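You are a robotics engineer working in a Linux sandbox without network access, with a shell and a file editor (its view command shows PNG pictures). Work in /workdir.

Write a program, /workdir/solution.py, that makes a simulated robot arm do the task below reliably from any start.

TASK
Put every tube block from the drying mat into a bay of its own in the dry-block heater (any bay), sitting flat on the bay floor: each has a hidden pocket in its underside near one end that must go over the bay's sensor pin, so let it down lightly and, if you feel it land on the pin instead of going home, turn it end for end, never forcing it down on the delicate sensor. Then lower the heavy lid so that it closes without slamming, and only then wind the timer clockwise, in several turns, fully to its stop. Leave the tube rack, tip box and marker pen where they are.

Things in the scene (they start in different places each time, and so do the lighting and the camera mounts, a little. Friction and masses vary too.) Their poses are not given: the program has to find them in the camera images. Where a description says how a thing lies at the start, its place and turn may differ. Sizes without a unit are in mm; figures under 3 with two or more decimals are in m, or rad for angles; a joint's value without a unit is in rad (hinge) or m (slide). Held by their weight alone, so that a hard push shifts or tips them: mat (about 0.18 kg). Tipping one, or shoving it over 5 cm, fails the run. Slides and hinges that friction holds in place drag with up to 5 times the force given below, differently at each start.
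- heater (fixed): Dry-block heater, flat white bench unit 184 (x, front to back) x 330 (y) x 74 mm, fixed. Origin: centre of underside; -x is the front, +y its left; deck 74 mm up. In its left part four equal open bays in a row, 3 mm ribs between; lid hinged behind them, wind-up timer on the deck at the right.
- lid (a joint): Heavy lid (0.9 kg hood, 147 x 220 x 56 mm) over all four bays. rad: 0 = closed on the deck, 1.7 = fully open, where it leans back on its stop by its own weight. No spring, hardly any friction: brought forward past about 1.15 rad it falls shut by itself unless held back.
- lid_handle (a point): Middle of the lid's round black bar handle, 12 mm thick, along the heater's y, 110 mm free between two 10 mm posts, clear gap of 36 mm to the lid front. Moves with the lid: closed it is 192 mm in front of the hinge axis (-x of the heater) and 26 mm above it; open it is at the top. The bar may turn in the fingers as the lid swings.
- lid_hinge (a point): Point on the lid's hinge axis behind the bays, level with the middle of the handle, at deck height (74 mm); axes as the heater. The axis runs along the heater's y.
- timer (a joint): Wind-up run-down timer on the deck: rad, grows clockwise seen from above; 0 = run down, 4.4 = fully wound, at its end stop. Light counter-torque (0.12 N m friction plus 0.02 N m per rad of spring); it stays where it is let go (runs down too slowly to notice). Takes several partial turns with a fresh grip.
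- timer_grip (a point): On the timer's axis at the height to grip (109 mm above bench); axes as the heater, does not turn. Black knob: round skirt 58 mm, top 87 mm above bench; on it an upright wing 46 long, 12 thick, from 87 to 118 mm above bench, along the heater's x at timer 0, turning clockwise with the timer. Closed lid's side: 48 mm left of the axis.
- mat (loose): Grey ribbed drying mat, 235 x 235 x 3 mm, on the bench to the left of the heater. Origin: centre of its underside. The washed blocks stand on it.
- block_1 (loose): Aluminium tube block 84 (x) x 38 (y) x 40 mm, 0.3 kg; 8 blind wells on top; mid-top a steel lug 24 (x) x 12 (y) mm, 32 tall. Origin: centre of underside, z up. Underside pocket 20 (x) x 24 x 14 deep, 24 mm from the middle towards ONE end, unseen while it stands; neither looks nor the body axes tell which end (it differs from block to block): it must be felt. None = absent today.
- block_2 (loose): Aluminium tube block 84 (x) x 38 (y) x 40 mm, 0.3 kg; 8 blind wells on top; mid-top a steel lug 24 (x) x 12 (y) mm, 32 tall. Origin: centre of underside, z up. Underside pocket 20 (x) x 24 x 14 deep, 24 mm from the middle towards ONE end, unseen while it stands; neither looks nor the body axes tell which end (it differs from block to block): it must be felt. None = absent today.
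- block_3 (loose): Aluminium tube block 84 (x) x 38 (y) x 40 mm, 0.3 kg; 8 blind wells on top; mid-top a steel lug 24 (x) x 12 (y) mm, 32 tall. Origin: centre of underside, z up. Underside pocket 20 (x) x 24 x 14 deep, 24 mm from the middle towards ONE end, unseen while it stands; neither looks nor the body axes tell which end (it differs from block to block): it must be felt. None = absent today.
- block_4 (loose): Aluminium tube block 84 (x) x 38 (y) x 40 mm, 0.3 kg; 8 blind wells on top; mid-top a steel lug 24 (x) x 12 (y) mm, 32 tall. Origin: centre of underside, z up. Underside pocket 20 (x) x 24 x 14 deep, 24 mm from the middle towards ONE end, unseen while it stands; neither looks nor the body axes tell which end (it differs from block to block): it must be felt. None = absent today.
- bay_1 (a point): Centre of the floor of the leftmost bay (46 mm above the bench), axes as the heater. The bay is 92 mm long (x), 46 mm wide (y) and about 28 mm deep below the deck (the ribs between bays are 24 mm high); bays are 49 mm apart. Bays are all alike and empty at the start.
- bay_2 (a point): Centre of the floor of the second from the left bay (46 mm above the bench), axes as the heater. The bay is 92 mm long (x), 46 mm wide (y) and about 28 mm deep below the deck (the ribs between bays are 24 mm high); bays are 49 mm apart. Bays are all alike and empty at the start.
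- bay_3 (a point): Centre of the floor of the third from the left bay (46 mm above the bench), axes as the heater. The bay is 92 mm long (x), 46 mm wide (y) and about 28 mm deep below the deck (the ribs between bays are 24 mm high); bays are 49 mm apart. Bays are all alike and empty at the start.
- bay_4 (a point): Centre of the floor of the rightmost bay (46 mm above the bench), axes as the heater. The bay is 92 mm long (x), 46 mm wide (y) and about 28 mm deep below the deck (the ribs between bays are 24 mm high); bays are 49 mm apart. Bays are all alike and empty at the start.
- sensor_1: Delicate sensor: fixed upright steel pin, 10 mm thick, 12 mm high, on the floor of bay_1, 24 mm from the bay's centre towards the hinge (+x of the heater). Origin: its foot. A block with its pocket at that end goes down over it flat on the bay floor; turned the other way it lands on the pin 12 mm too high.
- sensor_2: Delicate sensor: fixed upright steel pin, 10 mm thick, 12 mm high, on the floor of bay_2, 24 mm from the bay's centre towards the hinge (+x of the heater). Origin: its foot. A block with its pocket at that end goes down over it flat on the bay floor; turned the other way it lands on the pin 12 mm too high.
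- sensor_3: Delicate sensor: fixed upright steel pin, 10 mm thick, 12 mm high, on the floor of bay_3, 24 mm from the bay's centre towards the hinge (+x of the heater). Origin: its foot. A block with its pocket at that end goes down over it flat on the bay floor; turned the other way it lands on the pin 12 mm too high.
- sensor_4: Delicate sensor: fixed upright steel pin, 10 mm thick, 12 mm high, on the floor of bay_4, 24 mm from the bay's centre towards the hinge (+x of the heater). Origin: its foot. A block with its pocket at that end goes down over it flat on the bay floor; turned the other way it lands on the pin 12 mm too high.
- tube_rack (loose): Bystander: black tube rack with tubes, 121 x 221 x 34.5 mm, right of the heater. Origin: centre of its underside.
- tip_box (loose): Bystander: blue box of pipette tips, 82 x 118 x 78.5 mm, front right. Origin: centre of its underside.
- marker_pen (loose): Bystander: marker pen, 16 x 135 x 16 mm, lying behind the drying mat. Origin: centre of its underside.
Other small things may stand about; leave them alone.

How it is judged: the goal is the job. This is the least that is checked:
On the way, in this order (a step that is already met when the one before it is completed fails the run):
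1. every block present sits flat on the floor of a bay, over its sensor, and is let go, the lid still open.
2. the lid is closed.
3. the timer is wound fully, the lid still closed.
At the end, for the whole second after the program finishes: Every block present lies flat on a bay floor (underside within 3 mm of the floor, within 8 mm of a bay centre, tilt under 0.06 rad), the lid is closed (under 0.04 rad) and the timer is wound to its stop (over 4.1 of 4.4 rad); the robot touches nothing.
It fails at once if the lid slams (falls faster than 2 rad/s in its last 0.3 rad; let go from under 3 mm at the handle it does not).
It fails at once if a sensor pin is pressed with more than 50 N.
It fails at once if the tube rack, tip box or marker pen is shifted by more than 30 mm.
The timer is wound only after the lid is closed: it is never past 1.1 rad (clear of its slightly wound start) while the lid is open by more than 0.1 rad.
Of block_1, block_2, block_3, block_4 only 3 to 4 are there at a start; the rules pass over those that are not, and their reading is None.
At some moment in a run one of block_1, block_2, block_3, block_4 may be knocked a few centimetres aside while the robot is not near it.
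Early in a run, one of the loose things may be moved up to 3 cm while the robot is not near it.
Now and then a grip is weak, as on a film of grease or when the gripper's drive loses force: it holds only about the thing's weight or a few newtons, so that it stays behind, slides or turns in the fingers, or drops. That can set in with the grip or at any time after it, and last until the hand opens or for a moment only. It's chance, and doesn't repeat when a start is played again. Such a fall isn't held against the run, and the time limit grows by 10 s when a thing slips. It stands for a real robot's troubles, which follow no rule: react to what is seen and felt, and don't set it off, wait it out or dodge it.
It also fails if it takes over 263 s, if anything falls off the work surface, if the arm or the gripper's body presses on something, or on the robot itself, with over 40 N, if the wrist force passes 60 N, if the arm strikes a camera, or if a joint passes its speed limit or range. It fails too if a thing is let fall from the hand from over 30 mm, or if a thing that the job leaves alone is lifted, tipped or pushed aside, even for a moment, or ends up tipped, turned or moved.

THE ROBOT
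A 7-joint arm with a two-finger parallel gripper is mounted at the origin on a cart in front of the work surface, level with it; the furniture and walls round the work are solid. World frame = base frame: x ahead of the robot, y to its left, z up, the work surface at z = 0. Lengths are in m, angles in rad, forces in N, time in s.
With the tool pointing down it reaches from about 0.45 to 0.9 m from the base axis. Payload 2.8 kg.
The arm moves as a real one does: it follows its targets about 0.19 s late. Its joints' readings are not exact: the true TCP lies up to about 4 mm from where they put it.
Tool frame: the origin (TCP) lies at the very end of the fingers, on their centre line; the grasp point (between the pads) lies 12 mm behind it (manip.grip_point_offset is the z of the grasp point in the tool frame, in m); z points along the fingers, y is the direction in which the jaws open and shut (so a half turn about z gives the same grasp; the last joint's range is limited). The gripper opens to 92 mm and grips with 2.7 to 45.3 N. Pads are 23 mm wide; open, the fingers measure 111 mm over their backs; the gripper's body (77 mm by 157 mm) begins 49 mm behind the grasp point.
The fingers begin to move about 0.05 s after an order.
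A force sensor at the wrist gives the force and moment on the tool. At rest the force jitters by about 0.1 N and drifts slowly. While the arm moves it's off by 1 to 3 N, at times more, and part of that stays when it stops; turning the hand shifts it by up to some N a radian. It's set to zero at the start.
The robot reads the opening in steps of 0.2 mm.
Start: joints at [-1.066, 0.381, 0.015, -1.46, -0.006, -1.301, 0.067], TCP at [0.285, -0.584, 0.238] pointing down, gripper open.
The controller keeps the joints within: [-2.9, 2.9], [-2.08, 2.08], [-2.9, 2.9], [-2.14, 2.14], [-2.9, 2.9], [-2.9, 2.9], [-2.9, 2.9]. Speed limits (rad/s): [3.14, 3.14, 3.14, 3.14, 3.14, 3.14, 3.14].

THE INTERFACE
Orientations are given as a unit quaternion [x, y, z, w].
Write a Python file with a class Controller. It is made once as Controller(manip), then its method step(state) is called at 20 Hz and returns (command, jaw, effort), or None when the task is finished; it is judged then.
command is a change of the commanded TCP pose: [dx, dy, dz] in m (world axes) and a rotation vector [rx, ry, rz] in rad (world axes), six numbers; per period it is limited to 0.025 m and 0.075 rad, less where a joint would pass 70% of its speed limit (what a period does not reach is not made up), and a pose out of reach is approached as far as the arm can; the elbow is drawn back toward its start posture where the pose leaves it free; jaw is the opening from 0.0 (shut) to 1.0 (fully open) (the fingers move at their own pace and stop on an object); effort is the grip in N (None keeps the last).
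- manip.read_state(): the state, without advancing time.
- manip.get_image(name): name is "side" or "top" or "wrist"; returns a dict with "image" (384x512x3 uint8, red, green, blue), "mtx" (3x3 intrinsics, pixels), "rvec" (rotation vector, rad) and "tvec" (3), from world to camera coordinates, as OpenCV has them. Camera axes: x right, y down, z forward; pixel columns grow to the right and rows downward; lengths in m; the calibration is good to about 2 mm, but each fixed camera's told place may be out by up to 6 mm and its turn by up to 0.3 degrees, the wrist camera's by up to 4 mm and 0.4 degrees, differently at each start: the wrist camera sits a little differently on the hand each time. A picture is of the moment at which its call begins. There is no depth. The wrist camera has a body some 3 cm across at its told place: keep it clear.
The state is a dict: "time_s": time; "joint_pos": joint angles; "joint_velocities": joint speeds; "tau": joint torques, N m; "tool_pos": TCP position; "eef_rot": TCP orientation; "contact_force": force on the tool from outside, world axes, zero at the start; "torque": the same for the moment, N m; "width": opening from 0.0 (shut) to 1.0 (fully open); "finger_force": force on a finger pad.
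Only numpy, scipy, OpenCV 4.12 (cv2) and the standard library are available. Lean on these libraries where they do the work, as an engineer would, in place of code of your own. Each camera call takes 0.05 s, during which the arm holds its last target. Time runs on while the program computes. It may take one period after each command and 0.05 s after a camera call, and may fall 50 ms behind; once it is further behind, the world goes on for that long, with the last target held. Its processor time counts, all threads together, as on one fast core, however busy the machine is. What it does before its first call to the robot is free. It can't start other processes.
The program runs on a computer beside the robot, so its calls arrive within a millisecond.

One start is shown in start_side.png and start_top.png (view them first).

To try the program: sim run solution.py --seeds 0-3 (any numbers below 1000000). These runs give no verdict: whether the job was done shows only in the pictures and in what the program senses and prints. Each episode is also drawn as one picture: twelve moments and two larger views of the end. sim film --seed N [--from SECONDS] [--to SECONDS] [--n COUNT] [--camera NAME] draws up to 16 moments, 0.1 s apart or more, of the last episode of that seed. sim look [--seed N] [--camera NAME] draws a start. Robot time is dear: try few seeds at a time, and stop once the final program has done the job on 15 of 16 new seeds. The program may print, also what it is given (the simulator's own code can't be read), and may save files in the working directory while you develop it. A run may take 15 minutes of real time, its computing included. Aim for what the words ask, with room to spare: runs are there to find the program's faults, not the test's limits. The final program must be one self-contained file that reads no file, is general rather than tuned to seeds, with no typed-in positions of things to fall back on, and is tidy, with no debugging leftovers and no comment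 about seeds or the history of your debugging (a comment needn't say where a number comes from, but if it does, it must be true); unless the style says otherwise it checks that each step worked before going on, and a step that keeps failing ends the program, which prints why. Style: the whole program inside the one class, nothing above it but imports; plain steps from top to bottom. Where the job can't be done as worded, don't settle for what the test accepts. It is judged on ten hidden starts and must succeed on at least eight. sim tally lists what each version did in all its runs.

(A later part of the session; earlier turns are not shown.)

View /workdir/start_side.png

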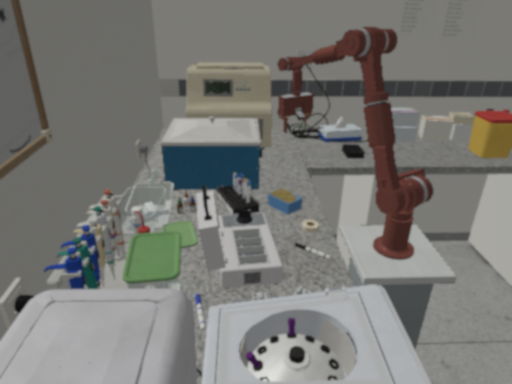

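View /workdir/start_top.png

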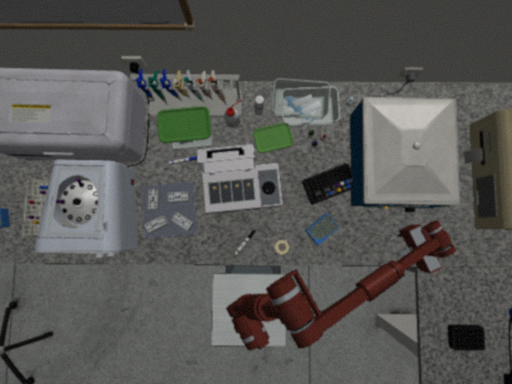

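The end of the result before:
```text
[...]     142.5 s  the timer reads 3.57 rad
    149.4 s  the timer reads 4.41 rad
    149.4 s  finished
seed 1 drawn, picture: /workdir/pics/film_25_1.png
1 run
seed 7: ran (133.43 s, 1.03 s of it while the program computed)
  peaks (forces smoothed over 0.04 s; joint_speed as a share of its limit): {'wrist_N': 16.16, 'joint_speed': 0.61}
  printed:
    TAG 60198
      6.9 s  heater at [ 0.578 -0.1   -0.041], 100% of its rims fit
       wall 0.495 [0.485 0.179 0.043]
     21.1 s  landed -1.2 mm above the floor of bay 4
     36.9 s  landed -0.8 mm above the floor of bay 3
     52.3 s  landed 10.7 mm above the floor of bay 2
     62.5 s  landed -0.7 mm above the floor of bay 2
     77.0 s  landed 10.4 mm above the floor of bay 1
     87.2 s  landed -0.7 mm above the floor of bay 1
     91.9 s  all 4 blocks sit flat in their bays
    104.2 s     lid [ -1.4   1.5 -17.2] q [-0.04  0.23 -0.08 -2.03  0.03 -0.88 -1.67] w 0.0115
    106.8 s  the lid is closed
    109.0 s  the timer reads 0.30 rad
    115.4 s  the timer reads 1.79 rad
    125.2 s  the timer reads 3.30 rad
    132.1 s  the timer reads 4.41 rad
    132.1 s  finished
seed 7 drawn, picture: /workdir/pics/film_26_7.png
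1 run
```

```bash
cd /workdir; sed -n 1,420p solution.py; awk 'length>118' solution.py | wc -l; wc -l solution.py
```

View /workdir/pics/film_25_1.png

```text
import itertools

import cv2
import numpy as np
from scipy.ndimage import gaussian_filter, gaussian_filter1d
from scipy.optimize import least_squares
from scipy.spatial.distance import cdist
from scipy.spatial.transform import Rotation


class Controller:
    """Loads the tube blocks into the heater, closes its lid and winds its timer.

    The job is `run`, a generator that yields one command per period. Poses are 4x4
    matrices. The heater's frame lies on the bench under the middle of the row of bays;
    a block's frame lies in the middle of its top face, at the foot of the lug.
    """

    # The heater, in its own frame. Bays are listed from right to left.
    BAYS_Y = (-0.0735, -0.0245, 0.0245, 0.0735)
    FLOOR_Z, RIB_Z, DECK_Z = 0.046, 0.070, 0.074
    HINGE_X, LID_OPEN = 0.086, 1.7
    TIMER_XY, WING_TOP_Z, TIMER_STOP = (-0.002, -0.157), 0.118, 4.4

    # A block, and the height of its top face on the mat and in a bay.
    BLOCK_HEIGHT, LUG_HEIGHT = 0.040, 0.032
    ON_MAT_Z, SEATED_Z = 0.003 + BLOCK_HEIGHT, FLOOR_Z + BLOCK_HEIGHT
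    FEWEST_BLOCKS = 3
    UPRIGHT = 0.97  # least cosine of the tilt of a block that counts as standing
    GOOD_FIT = 0.47  # least share of a block's edges that must be seen where the fit puts them

    # The robot.
    PERIOD = 0.05
    FULL_OPENING = 0.092
    PAD_DEPTH = 0.012  # from the fingertips to the grasp point
    TIP_GAP = 0.005  # between the fingertips and the top of a held block
    TRAVEL_Z = 0.16  # the empty fingers clear even a block that stands on the deck
    HAND_RADIUS = 0.105  # swept by the gripper's body and the camera in a turn

    def __init__(self, manip):
        self.manip = manip
        self.state = None
        self.pos = None  # commanded TCP position
        self.angles = None  # commanded yaw, and lean about the world's x and y
        self.opening, self.effort = self.FULL_OPENING, 20.0
        self.camera_error = np.zeros(6)  # shift and turn of the wrist camera on the hand
        self.heater = None
        self.mat_middle = None
        self.on_mat = []  # poses of the blocks last seen left of the heater
        self.room_y = None  # the hand stays to the right of this
        self.held = None  # pose of the held block in the tool frame
        self.filled = set()  # bays in which a block was seen to sit flat
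        self.job = self.run()

    def step(self, state):
        self.state = state
        try:
            return next(self.job), self.opening / self.FULL_OPENING, self.effort
        except StopIteration:
            return None
        except RuntimeError as reason:
            self.say(f"stopped: {reason}")
            return None

    def say(self, text):
        print(f"{self.state['time_s']:5.1f} s  {text}")

    def run(self):
        self.pos = np.array(self.state["tool_pos"])
        self.angles = np.array([self.yaw_of(self.tool()), 0.0, 0.0])
        yield from self.locate_heater()
        yield from self.load_blocks()
        yield from self.close_lid()
        yield from self.wind_timer()
        self.say("finished")

    # ---- Step 1: find the heater, and calibrate the wrist camera on its bays ----

    def locate_heater(self):
        x, y, yaw = self.spot_heater()
        self.heater = self.frame(x, y, 0, yaw)
        heading = np.arctan2(self.pos[1], self.pos[0]) + 0.35
        drawn_in = [0.47 * np.cos(heading), 0.47 * np.sin(heading), 0.27]
        yield from self.move(drawn_in, yaw - 1.3, speed=0.4, settle=False)
        shots = []
        for side in (-1, 0, 1):
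            yield from self.move(self.on_heater(-0.04, -0.02 * side, 0.20),
                                 yaw + side * np.pi / 2, speed=0.4)
            shots.append(self.look())
        self.calibrate(shots)

    def spot_heater(self):
        """Rough place and yaw: the white deck with its bays and knob, in the top view."""
        x, y = self.grid(0.24, 0.004)
        pattern = np.where((abs(x - 0.01) < 0.092) & (abs(y + 0.045) < 0.165), 1.0, 0.4)
        pattern[(abs(x) < 0.046) & (abs(y) < 0.0965)] = 0.2
        pattern[(abs(x) < 0.076) & (abs(y + 0.162) < 0.041)] = 0.5
        pattern[np.hypot(x - self.TIMER_XY[0], y - self.TIMER_XY[1]) < 0.029] = 0.0
        mask = (x > -0.1) & (x < 0.08) & (abs(y + 0.04) < 0.175)
        for _ in range(3):
            score, *found = self.match(self.picture("top"), (0.55, 0.0, self.DECK_Z), 0.56, 0.004,
                                       pattern, mask, np.arange(-0.6, 0.61, 0.04), 1)[0]
            if score > 0.6:
                return found
        raise RuntimeError("the heater is not to be seen in the top view")

    def calibrate(self, shots):
        """Fit the heater's pose and the camera's mounting error to the rims of the bays."""
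        x, y = self.grid(0.12, 0.002)
        in_bay = (abs(x) < 0.046) & (abs(y[..., None] - self.BAYS_Y).min(axis=2) < 0.023)
        _, *guess = self.match(shots[1], self.on_heater(0, 0, self.DECK_Z), 0.17, 0.002, ~in_bay,
                               (abs(x) < 0.06) & (abs(y) < 0.11),
                               self.yaw_of(self.heater) + np.arange(-0.08, 0.081, 0.01), 1)[0]
        rims = np.vstack([self.rectangle(0.046, 0.023) + [0, y, self.RIB_Z] for y in self.BAYS_Y])
        rims[(abs(rims[..., 0]) > 0.0459) | (abs(rims[..., 1]) > 0.096), 2] = self.DECK_Z

        def pixels(p, shot):
            return self.project(self.corrected(shot, p[3:]),
                                self.apply(self.frame(p[0], p[1], 0, p[2]), rims))

        found, quality = self.fit_edges(shots, pixels, guess + [0] * 6,
                                        [0.02, 0.02, 0.1] + [0.003] * 3 + [0.004] * 3, (10, 5, 3, 2))
        if quality < 0.6:
            raise RuntimeError("the bays do not fit what the wrist camera sees")
        self.heater, self.camera_error = self.frame(found[0], found[1], 0, found[2]), found[3:]
        self.say(f"heater at {found[:3].round(3)}, {quality:.0%} of its rims fit")

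    # ---- Step 2: put the blocks into the bays ----

    def load_blocks(self):
        shots = yield from self.survey_mat(len(self.BAYS_Y))
        if not self.on_mat:
            raise RuntimeError("there are no blocks to be seen on the mat")
        self.mat_middle = np.mean([block[:3, 3] for block in self.on_mat], axis=0)
        self.room_y = self.end_of_bench(shots[0]) - 0.022
        total, strays = max(len(self.on_mat), self.FEWEST_BLOCKS), []
        for _ in range(14):
            if not strays and len(self.filled) + len(self.on_mat) < total:
                raise RuntimeError("a block is missing, or lies so that its lug cannot be gripped")
            self.on_mat.sort(key=lambda block: (not self.plan_grasp(block)[2], block[1, 3]))
            seated = yield from self.load((strays or self.on_mat).pop(0))
            if not seated and self.pos[1] < self.on_heater(0, 0.16, 0)[1]:  # it was lost over the heater
                strays = yield from self.survey_heater(total - len(self.on_mat))
            if not strays and len(self.filled) < total:
                shots = yield from self.survey_mat(total - len(self.filled))
                if len(self.filled) + len(self.on_mat) < total:
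                    beside_heater = self.on_heater(-0.08, 0.27, self.ON_MAT_Z)
                    self.on_mat += self.find_fallen_block(shots, beside_heater, self.on_mat)
                total = min(max(total, len(self.filled) + len(self.on_mat)), len(self.BAYS_Y))
            if not strays and (not self.on_mat or len(self.filled) + len(self.on_mat) != total):
                strays = yield from self.survey_heater(total - len(self.on_mat))
            if len(self.filled) >= total:
                self.say(f"all {total} blocks sit flat in their bays")
                return
        raise RuntimeError("the blocks keep failing to go into the bays")

    def survey_mat(self, expected):
        """Note the blocks left of the heater, trying more views while too few show. Returns the pictures."""
        self.opening, self.on_mat = self.FULL_OPENING, []
        shots = []
        for x, y in ((-0.10, 0.27), (-0.04, 0.23), (-0.13, 0.18)):
            yield from self.move(self.on_heater(x, y, 0.25), self.yaw_of(self.heater), speed=0.35)
            shots.append(self.look())
            blocks = self.find_upright_blocks(shots[-1], self.on_heater(x + 0.02, y + 0.02, self.ON_MAT_Z))
            self.on_mat = max(blocks, self.on_mat, key=len)
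            if len(self.on_mat) >= expected:
                break
        return shots

    def survey_heater(self, expected):
        """Note which bays are filled. If they are too few, returns a list of what lies astray."""
        self.opening = self.FULL_OPENING
        shots = []
        for y in (0.07, -0.07):
            yield from self.move(self.on_heater(-0.045, y, 0.20), self.yaw_of(self.heater))
            shots.append(self.look())
        self.filled = {bay for bay in range(len(self.BAYS_Y)) if self.is_seated(shots, bay)}
        if len(self.filled) >= expected:
            return []
        seated = [self.seat(bay) for bay in self.filled]
        return self.find_fallen_block(shots, self.on_heater(0, 0.01, 0.1), seated)

    def load(self, block):
        """One try at one block. Returns whether it now sits in a bay."""
        block = yield from self.hover(block)
        if block is None:
            self.say("the block is no longer where it was seen")
            return False
        yaw, lean, square = self.plan_grasp(block)
        if (yield from self.grasp(block, yaw, lean)):
            if not square:
                yield from self.draw_out()
            elif block[2, 2] < self.UPRIGHT:
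                yield from self.stand_up()
            else:
                return (yield from self.insert())
        yield from self.let_go()
        return False

    def plan_grasp(self, block):
        """Yaw and lean of the hand, and whether the jaws then close squarely on the lug's ends.

        Held by the ends, a block can be turned end for end within the last joint's range.
        Where the hand has no room for that, it takes the lug at any angle, to draw the block out.
        """
        x, y = block[:2, 3]
        heading, on_bench = np.arctan2(y, x), self.is_on_bench(block)
        if on_bench and np.hypot(x, y) < 0.412:
            return heading, self.lean_to_reach(block[:3, 3], 0.43), False
        lean = self.lean_of([0, 0, 1] - block[:3, 0] * block[2, 0])
        if np.linalg.norm(lean) < 0.06:
            lean = np.zeros(2)
        elif not on_bench:
            lean[1] = np.clip(lean[1], (0.41 - np.hypot(x, y)) / 0.3, 0.05)  # within reach, off the lid
        lowest = heading - 2.5 if on_bench else -np.pi / 2
        for yaw in lowest + (self.yaw_of(block) + np.pi / 2 - lowest) % np.pi + np.array([0, np.pi]):
            if yaw < heading + 2.5 and (not on_bench or self.hand_fits(x, y, yaw)):
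                return yaw, lean, True
        side = 1 if y < self.mat_middle[1] else -1  # narrow side first, leaning away over the mat
        return side * np.pi / 2, np.array([-0.3 * side, 0.0]), False

    def hand_fits(self, x, y, yaw):
        """Whether the upright hand is clear of the open lid and of what stands left of the mat."""
        body, camera = self.rectangle(0.04, 0.08), self.rectangle(0.018, 0.018) + [0.079, -0.016, 0]
        outline = self.apply(self.frame(x, y, 0, yaw), np.vstack([body, camera]).reshape(-1, 3))
        by_heater = self.apply(np.linalg.inv(self.heater), outline)
        in_lid = (by_heater[:, 0] > self.HINGE_X - 0.005) & (by_heater[:, 1] < 0.122)
        return outline[:, 1].max() < self.room_y and not in_lid.any()

    def in_the_open(self, pos):
        """The nearest place where the hand can turn freely: in front of the lid, right of the wall."""
        behind_bays = max(self.apply(np.linalg.inv(self.heater), pos)[0], 0)
        x, y, z = pos - behind_bays * self.heater[:3, 0]
        return np.array([x, min(y, self.room_y - self.HAND_RADIUS), z])

    def grasp_line(self, block, yaw, lean):
        """Where the TCP goes to grip the lug, its corners clear of the block, and the way back from there."""
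        back = self.attitude([yaw, *lean]).apply([0, 0, -1])
        along, across = abs(back @ block[:3, :2])
        on_lug = self.apply(block, [0, 0, self.TIP_GAP + self.PAD_DEPTH + 0.028 * along])
        return on_lug - (self.PAD_DEPTH - min(0.012 * across, 0.005)) * back, back

    def hover(self, block):
        """Go over the block and measure it from close by. Returns None if it is not there."""
        yaw, lean, _ = self.plan_grasp(block)
        goal, back = self.grasp_line(block, yaw, lean)
        above = goal + max(0.08, 0.128 - goal[2]) * back
        yield from self.move(self.in_the_open(above), yaw, lean)
        if np.linalg.norm(above - self.pos) > 0.005:
            yield from self.move(above, speed=0.05, guard=10)
        seen, quality = self.fit_block([self.look()], block, 0.01)
        if quality > self.GOOD_FIT:
            return seen
        yield from self.make_room()
        return None

    def grasp(self, block, yaw, lean):
        """Take the block by its lug. Returns whether the lug is between the fingers."""
        goal, back = self.grasp_line(block, yaw, lean)
        if abs(yaw - self.angles[0]) > 0.1:
            yield from self.make_room()
            yield from self.move(self.pos, yaw, lean)
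        self.opening = 0.048
        yield from self.move(goal + 0.041 * back, yaw, lean, speed=0.12, guard=10)
        if not (yield from self.move(goal, speed=0.05, guard=7)):
            self.say("the fingers met something on their way to the lug")
            return False
        width = yield from self.grip(0.0, 42)
        self.held = np.linalg.inv(self.tool()) @ block
        return 0.009 < width < 0.04

    def draw_out(self):
        """Shift a block that is hard to get at towards the middle of the mat."""
        self.say("drawing a block out to where the hand has room")
        way = (self.mat_middle - self.pos) * [1, 1, 0]
        yield from self.move(self.pos + [0, 0, 0.01], speed=0.05, settle=False)
        yield from self.move(self.pos + 0.06 * way / np.linalg.norm(way), speed=0.06, guard=8)
        yield from self.lower(0.02)

    def stand_up(self):
        """Take a tipped block to a free spot on the mat and let it swing upright in a light grip."""
        self.say("standing a tipped block up on the mat")
        spots = np.stack(self.grid(0.06, 0.02), axis=-1).reshape(-1, 2) + self.mat_middle[:2]
        room = [np.linalg.norm(spots - block[:2, 3], axis=1) - 0.1 for block in self.on_mat]
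        room += [np.linalg.norm(spots, axis=1) - 0.44, self.room_y - self.HAND_RADIUS - spots[:, 1],
                 spots[:, 1] - self.on_heater(0, 0.18, 0)[1]]
        spot = spots[np.min(room, axis=0).argmax()]
        for pos in ([*self.pos[:2], 0.185], [*spot, 0.185], [*spot, 0.064]):
            if not (yield from self.move(pos, self.angles[0], speed=0.12, guard=14)):
                break
        else:
            self.effort = 2.7
            yield from self.wait(20)
            self.effort = 20
        yield from self.lower(self.pos[2])

    def insert(self):
        """Put the held block into the farthest empty bay and let go. Returns whether it sits."""
        bay = min(set(range(len(self.BAYS_Y))) - self.filled)
        home = yield from self.feel_home(bay)
        if not home and self.width() > 0.009:
            yield from self.lower(self.pos[2])
        yield from self.let_go()
        if not (home and self.is_seated([self.look()], bay)):
            return False
        self.filled.add(bay)
        return True

    def feel_home(self, bay):
        """Let the block down into a bay, turning it if it lands on the pin. Returns False if it slips."""
        y = self.BAYS_Y[bay]
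        start_y = self.apply(np.linalg.inv(self.heater), self.pos)[1]
        lugs_in_way = any(other > bay or start_y < self.BAYS_Y[other] + 0.04 for other in self.filled)
        obstacle_z = self.SEATED_Z + self.LUG_HEIGHT if lugs_in_way else self.DECK_Z
        carry_z = obstacle_z + 0.014 + self.BLOCK_HEIGHT
        side = np.copysign(1, self.angles[0] - self.yaw_of(self.heater))
        if not (yield from self.lift(carry_z)):
            return False
        for _ in range(4):
            if not (yield from self.carry(0, y, carry_z, side)):
                return False
            mouth = self.hand_for(0, y, self.DECK_Z + 0.006 + self.BLOCK_HEIGHT, side)
            yield from self.move(*mouth, speed=0.1, guard=10)
            yield from self.lower(0.046)
            if not self.check_hold():
                return False
            height = (self.tool() @ self.held)[2, 3] - self.SEATED_Z
            self.say(f"landed {height * 1000:.1f} mm above the floor of bay {4 - bay}")
            if height < 0.005:
                return True
            if not (yield from self.lift(carry_z)):
                return False
            if height < 0.018:  # on the pin, not on the rim: turn it, clear of its neighbour
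                for side in (side, -side):
                    if not (yield from self.carry(-0.012, y + 0.025, carry_z, side)):
                        return False
        raise RuntimeError(f"the block goes into bay {4 - bay} neither way round")

    def lift(self, z):
        """Raise the held block's top to z. Returns whether it came along."""
        for _ in range(4):
            rise = z - (self.tool() @ self.held)[2, 3]
            if rise < 0.004:
                yield from self.make_room()
                return True
            yield from self.move(self.pos + [0, 0, rise], speed=0.12)
            if not self.check_hold():
                break
        return False

    def carry(self, x, y, z, side):
        """Bring the held block to a place over the heater. Returns whether it got there."""
        for _ in range(3):
            arrived = yield from self.move(*self.hand_for(x, y, z, side), speed=0.2, guard=12)
            if not self.check_hold():
                break
            if arrived:
                return True
            if not (yield from self.lift(z)):
                break
        return False

    def hand_for(self, x, y, z, side):
        """Position, yaw and lean of the hand that hold the block level and in line with the bays.

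        The camera is on the heater's left for side = 1 and on its right for side = -1.
        """
        yaw = self.yaw_of(self.heater) + side * np.pi / 2
        hands = [self.heater @ self.frame(x, y, z, turn) @ np.linalg.inv(self.held) for turn in (0, np.pi)]
        hand = max(hands, key=lambda pose: np.cos(self.yaw_of(pose) - yaw))
        lean = self.lean_of(-hand[:3, 2])
        return hand[:3, 3], self.yaw_of(hand), lean * (np.linalg.norm(lean) > 0.08)

    def check_hold(self):
        """Whether the block is still in the fingers; measures anew how it lies there."""
        if self.width() > 0.009:
            shot, expected = self.look(), self.tool() @ self.held
            fits = [self.fit_block([shot], expected, 0.03)]
            if fits[0][1] < 0.6:
                fits += [self.fit_block([shot], expected @ self.frame(0, 0.018 * swung, -slid, 0, swung), 0.1)
                         for slid in (-0.004, 0.005, 0.012, 0.019) for swung in (-0.2, 0.0, 0.2)]
            block, quality = max(fits, key=lambda fit: fit[1])
            if quality > 0.45:
                self.held = np.linalg.inv(self.tool()) @ block
                return True
        self.say("the block has slipped")
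        return False

    def seat(self, bay):
        """The pose of a block that sits in the middle of a bay."""
        return self.heater @ self.frame(0, self.BAYS_Y[bay], self.SEATED_Z)

    def is_seated(self, shots, bay):
        """Whether a block is seen flat on the bay's floor; on the pin it would be higher and slope."""
        block, quality = self.fit_block(shots, self.seat(bay), 0.03)
        off = np.linalg.inv(self.seat(bay)) @ block
        needed = 0.3 if bay in self.filled else self.GOOD_FIT  # one seen before may be partly hidden now
        return quality > needed and np.hypot(*off[:2, 3]) < 0.008 and off[2, 3] < 0.004 and abs(off[2, 0]) < 0.08

    def let_go(self):
        """Open the fingers and rise clear."""
        yield from self.grip(0.05, 20)
        yield from self.move([*self.pos[:2], max(self.pos[2] + 0.03, self.TRAVEL_Z)], speed=0.15)
        yield from self.make_room()

    def make_room(self):
        """Back away to where the hand can turn, if it is not there already."""
        pos = self.in_the_open(self.pos)
        if np.linalg.norm(pos - self.pos) > 0.005:
            yield from self.move(pos, speed=0.15)

    # ---- Step 3: close the lid ----

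    def close_lid(self):
        heater_yaw = self.yaw_of(self.heater)
        yaw = heater_yaw + np.copysign(np.pi / 2, self.angles[0] - heater_yaw)
        bar = self.handle(self.LID_OPEN)
        for _ in range(3):
            self.opening = 0.045
            yield from self.move(self.on_heater(-0.02, 0, bar[2] + 0.03), yaw)
0
899 solution.py
```

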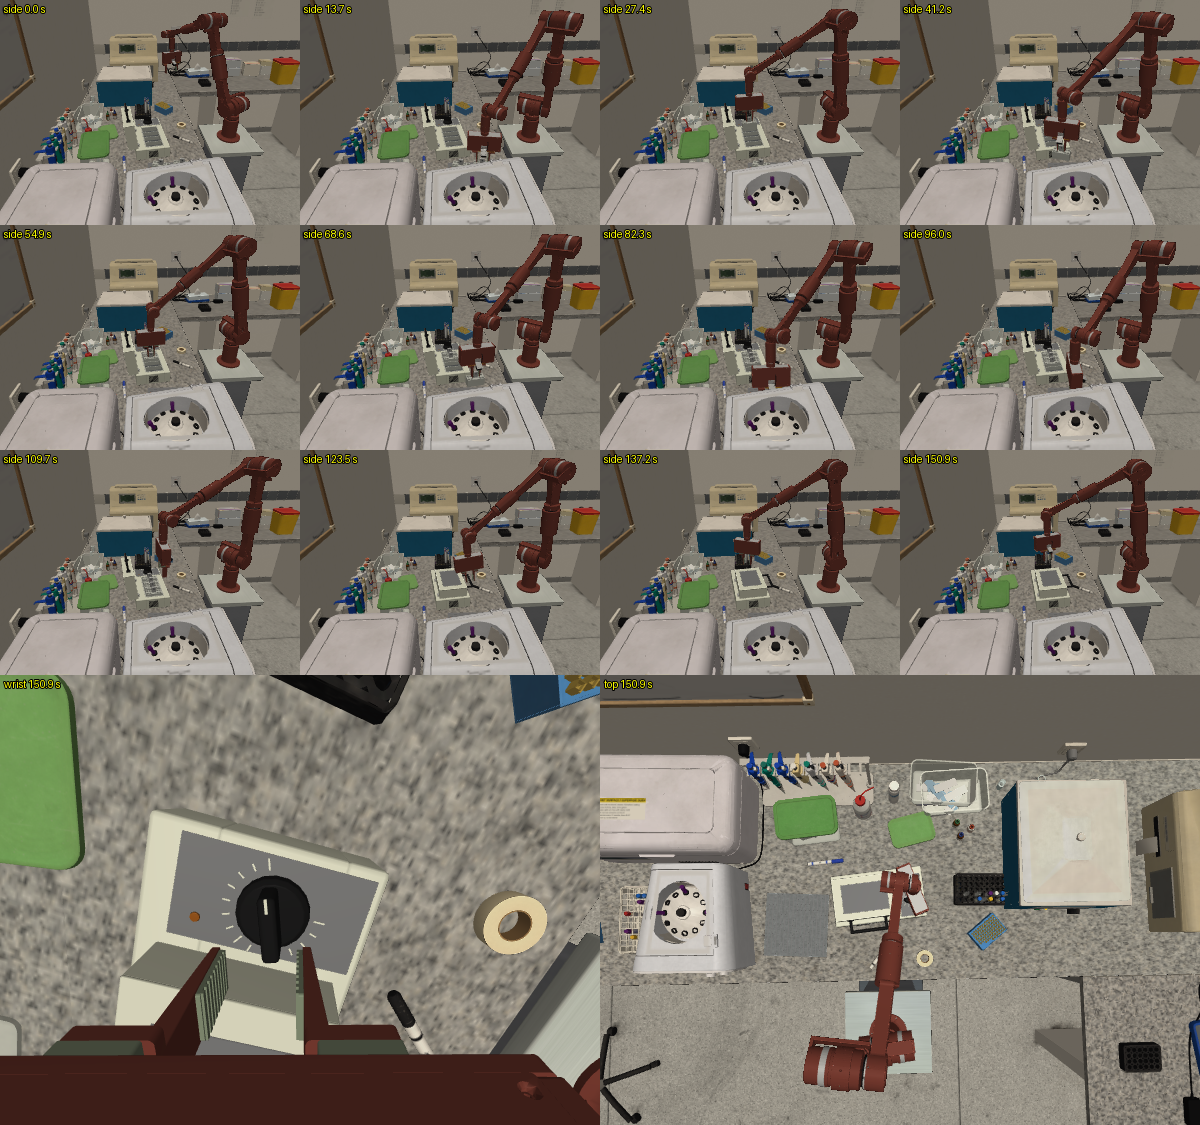

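```bash
cd /workdir; sim run solution.py --seeds 100-103; sim run solution.py --seeds 104-107
```

```text
seed 100: ran (135.7 s, 0.9 s of it while the program computed)
  peaks (forces smoothed over 0.04 s; joint_speed as a share of its limit): {'wrist_N': 14.5, 'joint_speed': 0.6}
  printed:
      7.8 s  heater at [ 0.581  0.004 -0.089], 100% of its rims fit
     22.1 s  landed 10.7 mm above the floor of bay 4
     32.3 s  landed -0.7 mm above the floor of bay 4
     48.6 s  landed -1.0 mm above the floor of bay 3
     64.3 s  landed -0.9 mm above the floor of bay 2
     79.7 s  landed 10.7 mm above the floor of bay 1
     89.8 s  landed -0.8 mm above the floor of bay 1
     94.5 s  all 4 blocks sit flat in their bays
    109.5 s  the lid is closed
    111.8 s  the timer reads 0.37 rad
    118.2 s  the timer reads 1.88 rad
    127.6 s  the timer reads 3.38 rad
    134.3 s  the timer reads 4.40 rad
    134.3 s  finished
seed 101: ran (152.14 s, 1.09 s of it while the program computed)
  peaks (forces smoothed over 0.04 s; joint_speed as a share of its limit): {'wrist_N': 14.63, 'joint_speed': 0.61}
  printed:
      7.0 s  heater at [ 0.566 -0.043  0.039], 100% of its rims fit
     14.3 s  the block has slipped
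     28.1 s  landed 10.6 mm above the floor of bay 4
     37.6 s  landed -0.9 mm above the floor of bay 4
     52.6 s  landed 10.7 mm above the floor of bay 3
     63.1 s  landed -0.7 mm above the floor of bay 3
     79.4 s  landed -0.7 mm above the floor of bay 2
     95.2 s  landed 11.1 mm above the floor of bay 1
    104.6 s  landed -0.9 mm above the floor of bay 1
    110.3 s  all 4 blocks sit flat in their bays
    125.7 s  the lid is closed
    127.9 s  the timer reads 0.50 rad
    134.4 s  the timer reads 2.00 rad
    144.1 s  the timer reads 3.50 rad
    150.8 s  the timer reads 4.40 rad
    150.8 s  finished
seed 102: ran (111.71 s, 1.11 s of it while the program computed)
  peaks (forces smoothed over 0.04 s; joint_speed as a share of its limit): {'wrist_N': 13.61, 'joint_speed': 0.63}
  printed:
      7.0 s  heater at [ 0.507 -0.026 -0.027], 100% of its rims fit
     24.3 s  landed 12.3 mm above the floor of bay 4
     33.6 s  landed -1.4 mm above the floor of bay 4
     49.0 s  landed -0.8 mm above the floor of bay 3
     65.0 s  landed 1.1 mm above the floor of bay 2
     70.7 s  all 3 blocks sit flat in their bays
     85.5 s  the lid is closed
     87.7 s  the timer reads 0.31 rad
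     94.1 s  the timer reads 1.82 rad
    103.5 s  the timer reads 3.31 rad
    110.4 s  the timer reads 4.40 rad
    110.4 s  finished
seed 103: ran (127.56 s, 0.91 s of it while the program computed)
  peaks (forces smoothed over 0.04 s; joint_speed as a share of its limit): {'wrist_N': 18.63, 'joint_speed': 0.61}
  printed:
      7.0 s  heater at [ 0.53  -0.046  0.094], 100% of its rims fit
     22.5 s  landed -0.5 mm above the floor of bay 4
     37.9 s  landed -0.8 mm above the floor of bay 3
     55.3 s  landed 10.7 mm above the floor of bay 2
     64.6 s  landed -0.8 mm above the floor of bay 2
     79.9 s  landed -0.7 mm above the floor of bay 1
     85.3 s  all 4 blocks sit flat in their bays
    100.7 s  the lid is closed
    102.9 s  the timer reads -0.01 rad
    109.6 s  the timer reads 1.48 rad
    119.0 s  the timer reads 2.99 rad
    126.2 s  the timer reads 4.41 rad
    126.2 s  finished
seed 100 drawn, picture: /workdir/pics/film_30_100.png
seed 101 drawn, picture: /workdir/pics/film_30_101.png
seed 102 drawn, picture: /workdir/pics/film_30_102.png
seed 103 drawn, picture: /workdir/pics/film_30_103.png
4 run
seed 104: ran (140.68 s, 0.93 s of it while the program computed)
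  peaks (forces smoothed over 0.04 s; joint_speed as a share of its limit): {'wrist_N': 12.73, 'joint_speed': 0.62}
  printed:
      7.0 s  heater at [ 0.519 -0.021 -0.066], 100% of its rims fit
     20.8 s  landed 11.0 mm above the floor of bay 4
     30.1 s  landed -0.5 mm above the floor of bay 4
     45.4 s  landed -0.5 mm above the floor of bay 3
     60.5 s  landed 11.1 mm above the floor of bay 2
     70.2 s  landed -0.4 mm above the floor of bay 2
     85.3 s  landed 10.9 mm above the floor of bay 1
     94.6 s  landed -0.1 mm above the floor of bay 1
     99.6 s  all 4 blocks sit flat in their bays
    114.6 s  the lid is closed
    116.8 s  the timer reads 0.49 rad
    123.3 s  the timer reads 1.99 rad
    132.7 s  the timer reads 3.49 rad
    139.3 s  the timer reads 4.40 rad
    139.3 s  finished
seed 105: ran (111.46 s, 1.11 s of it while the program computed)
  peaks (forces smoothed over 0.04 s; joint_speed as a share of its limit): {'wrist_N': 12.89, 'joint_speed': 0.61}
  printed:
      7.3 s  heater at [0.533 0.065 0.022], 100% of its rims fit
     23.8 s  landed 11.0 mm above the floor of bay 4
     33.2 s  landed -1.0 mm above the floor of bay 4
     48.6 s  landed -0.4 mm above the floor of bay 3
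     65.3 s  landed -0.5 mm above the floor of bay 2
     70.3 s  all 3 blocks sit flat in their bays
     85.2 s  the lid is closed
     87.4 s  the timer reads 0.37 rad
     93.9 s  the timer reads 1.86 rad
    103.3 s  the timer reads 3.36 rad
    110.1 s  the timer reads 4.41 rad
    110.1 s  finished
seed 106: ran (136.3 s, 1.3 s of it while the program computed)
  peaks (forces smoothed over 0.04 s; joint_speed as a share of its limit): {'wrist_N': 18.6, 'joint_speed': 0.63}
  printed:
      7.3 s  heater at [0.472 0.083 0.062], 95% of its rims fit
     24.0 s  landed 10.9 mm above the floor of bay 4
     33.4 s  landed -1.1 mm above the floor of bay 4
     48.0 s  landed 10.5 mm above the floor of bay 3
     57.8 s  landed -0.5 mm above the floor of bay 3
     68.5 s  drawing a block out to where the hand has room
     91.0 s  landed -0.7 mm above the floor of bay 2
     95.7 s  all 3 blocks sit flat in their bays
    110.5 s  the lid is closed
    112.7 s  the timer reads 0.13 rad
    119.2 s  the timer reads 1.62 rad
    127.9 s  the timer reads 3.13 rad
    134.9 s  the timer reads 4.41 rad
    134.9 s  finished
seed 107: ran (127.02 s, 2.98 s of it while the program computed)
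  peaks (forces smoothed over 0.04 s; joint_speed as a share of its limit): {'wrist_N': 13.71, 'joint_speed': 0.61}
  printed:
      6.9 s  heater at [ 0.488 -0.036  0.071], 99% of its rims fit
     23.9 s  landed -0.2 mm above the floor of bay 4
     38.7 s  landed 11.0 mm above the floor of bay 3
     48.1 s  landed -0.7 mm above the floor of bay 3
     63.6 s  landed -0.7 mm above the floor of bay 2
     81.4 s  landed -0.1 mm above the floor of bay 4
     86.5 s  all 3 blocks sit flat in their bays
    100.8 s  the lid is closed
    103.0 s  the timer reads 0.33 rad
    109.4 s  the timer reads 1.82 rad
    118.8 s  the timer reads 3.32 rad
    125.7 s  the timer reads 4.41 rad
    125.7 s  finished
seed 104 drawn, picture: /workdir/pics/film_34_104.png
seed 105 drawn, picture: /workdir/pics/film_34_105.png
seed 106 drawn, picture: /workdir/pics/film_34_106.png
seed 107 drawn, picture: /workdir/pics/film_34_107.png
4 run
```

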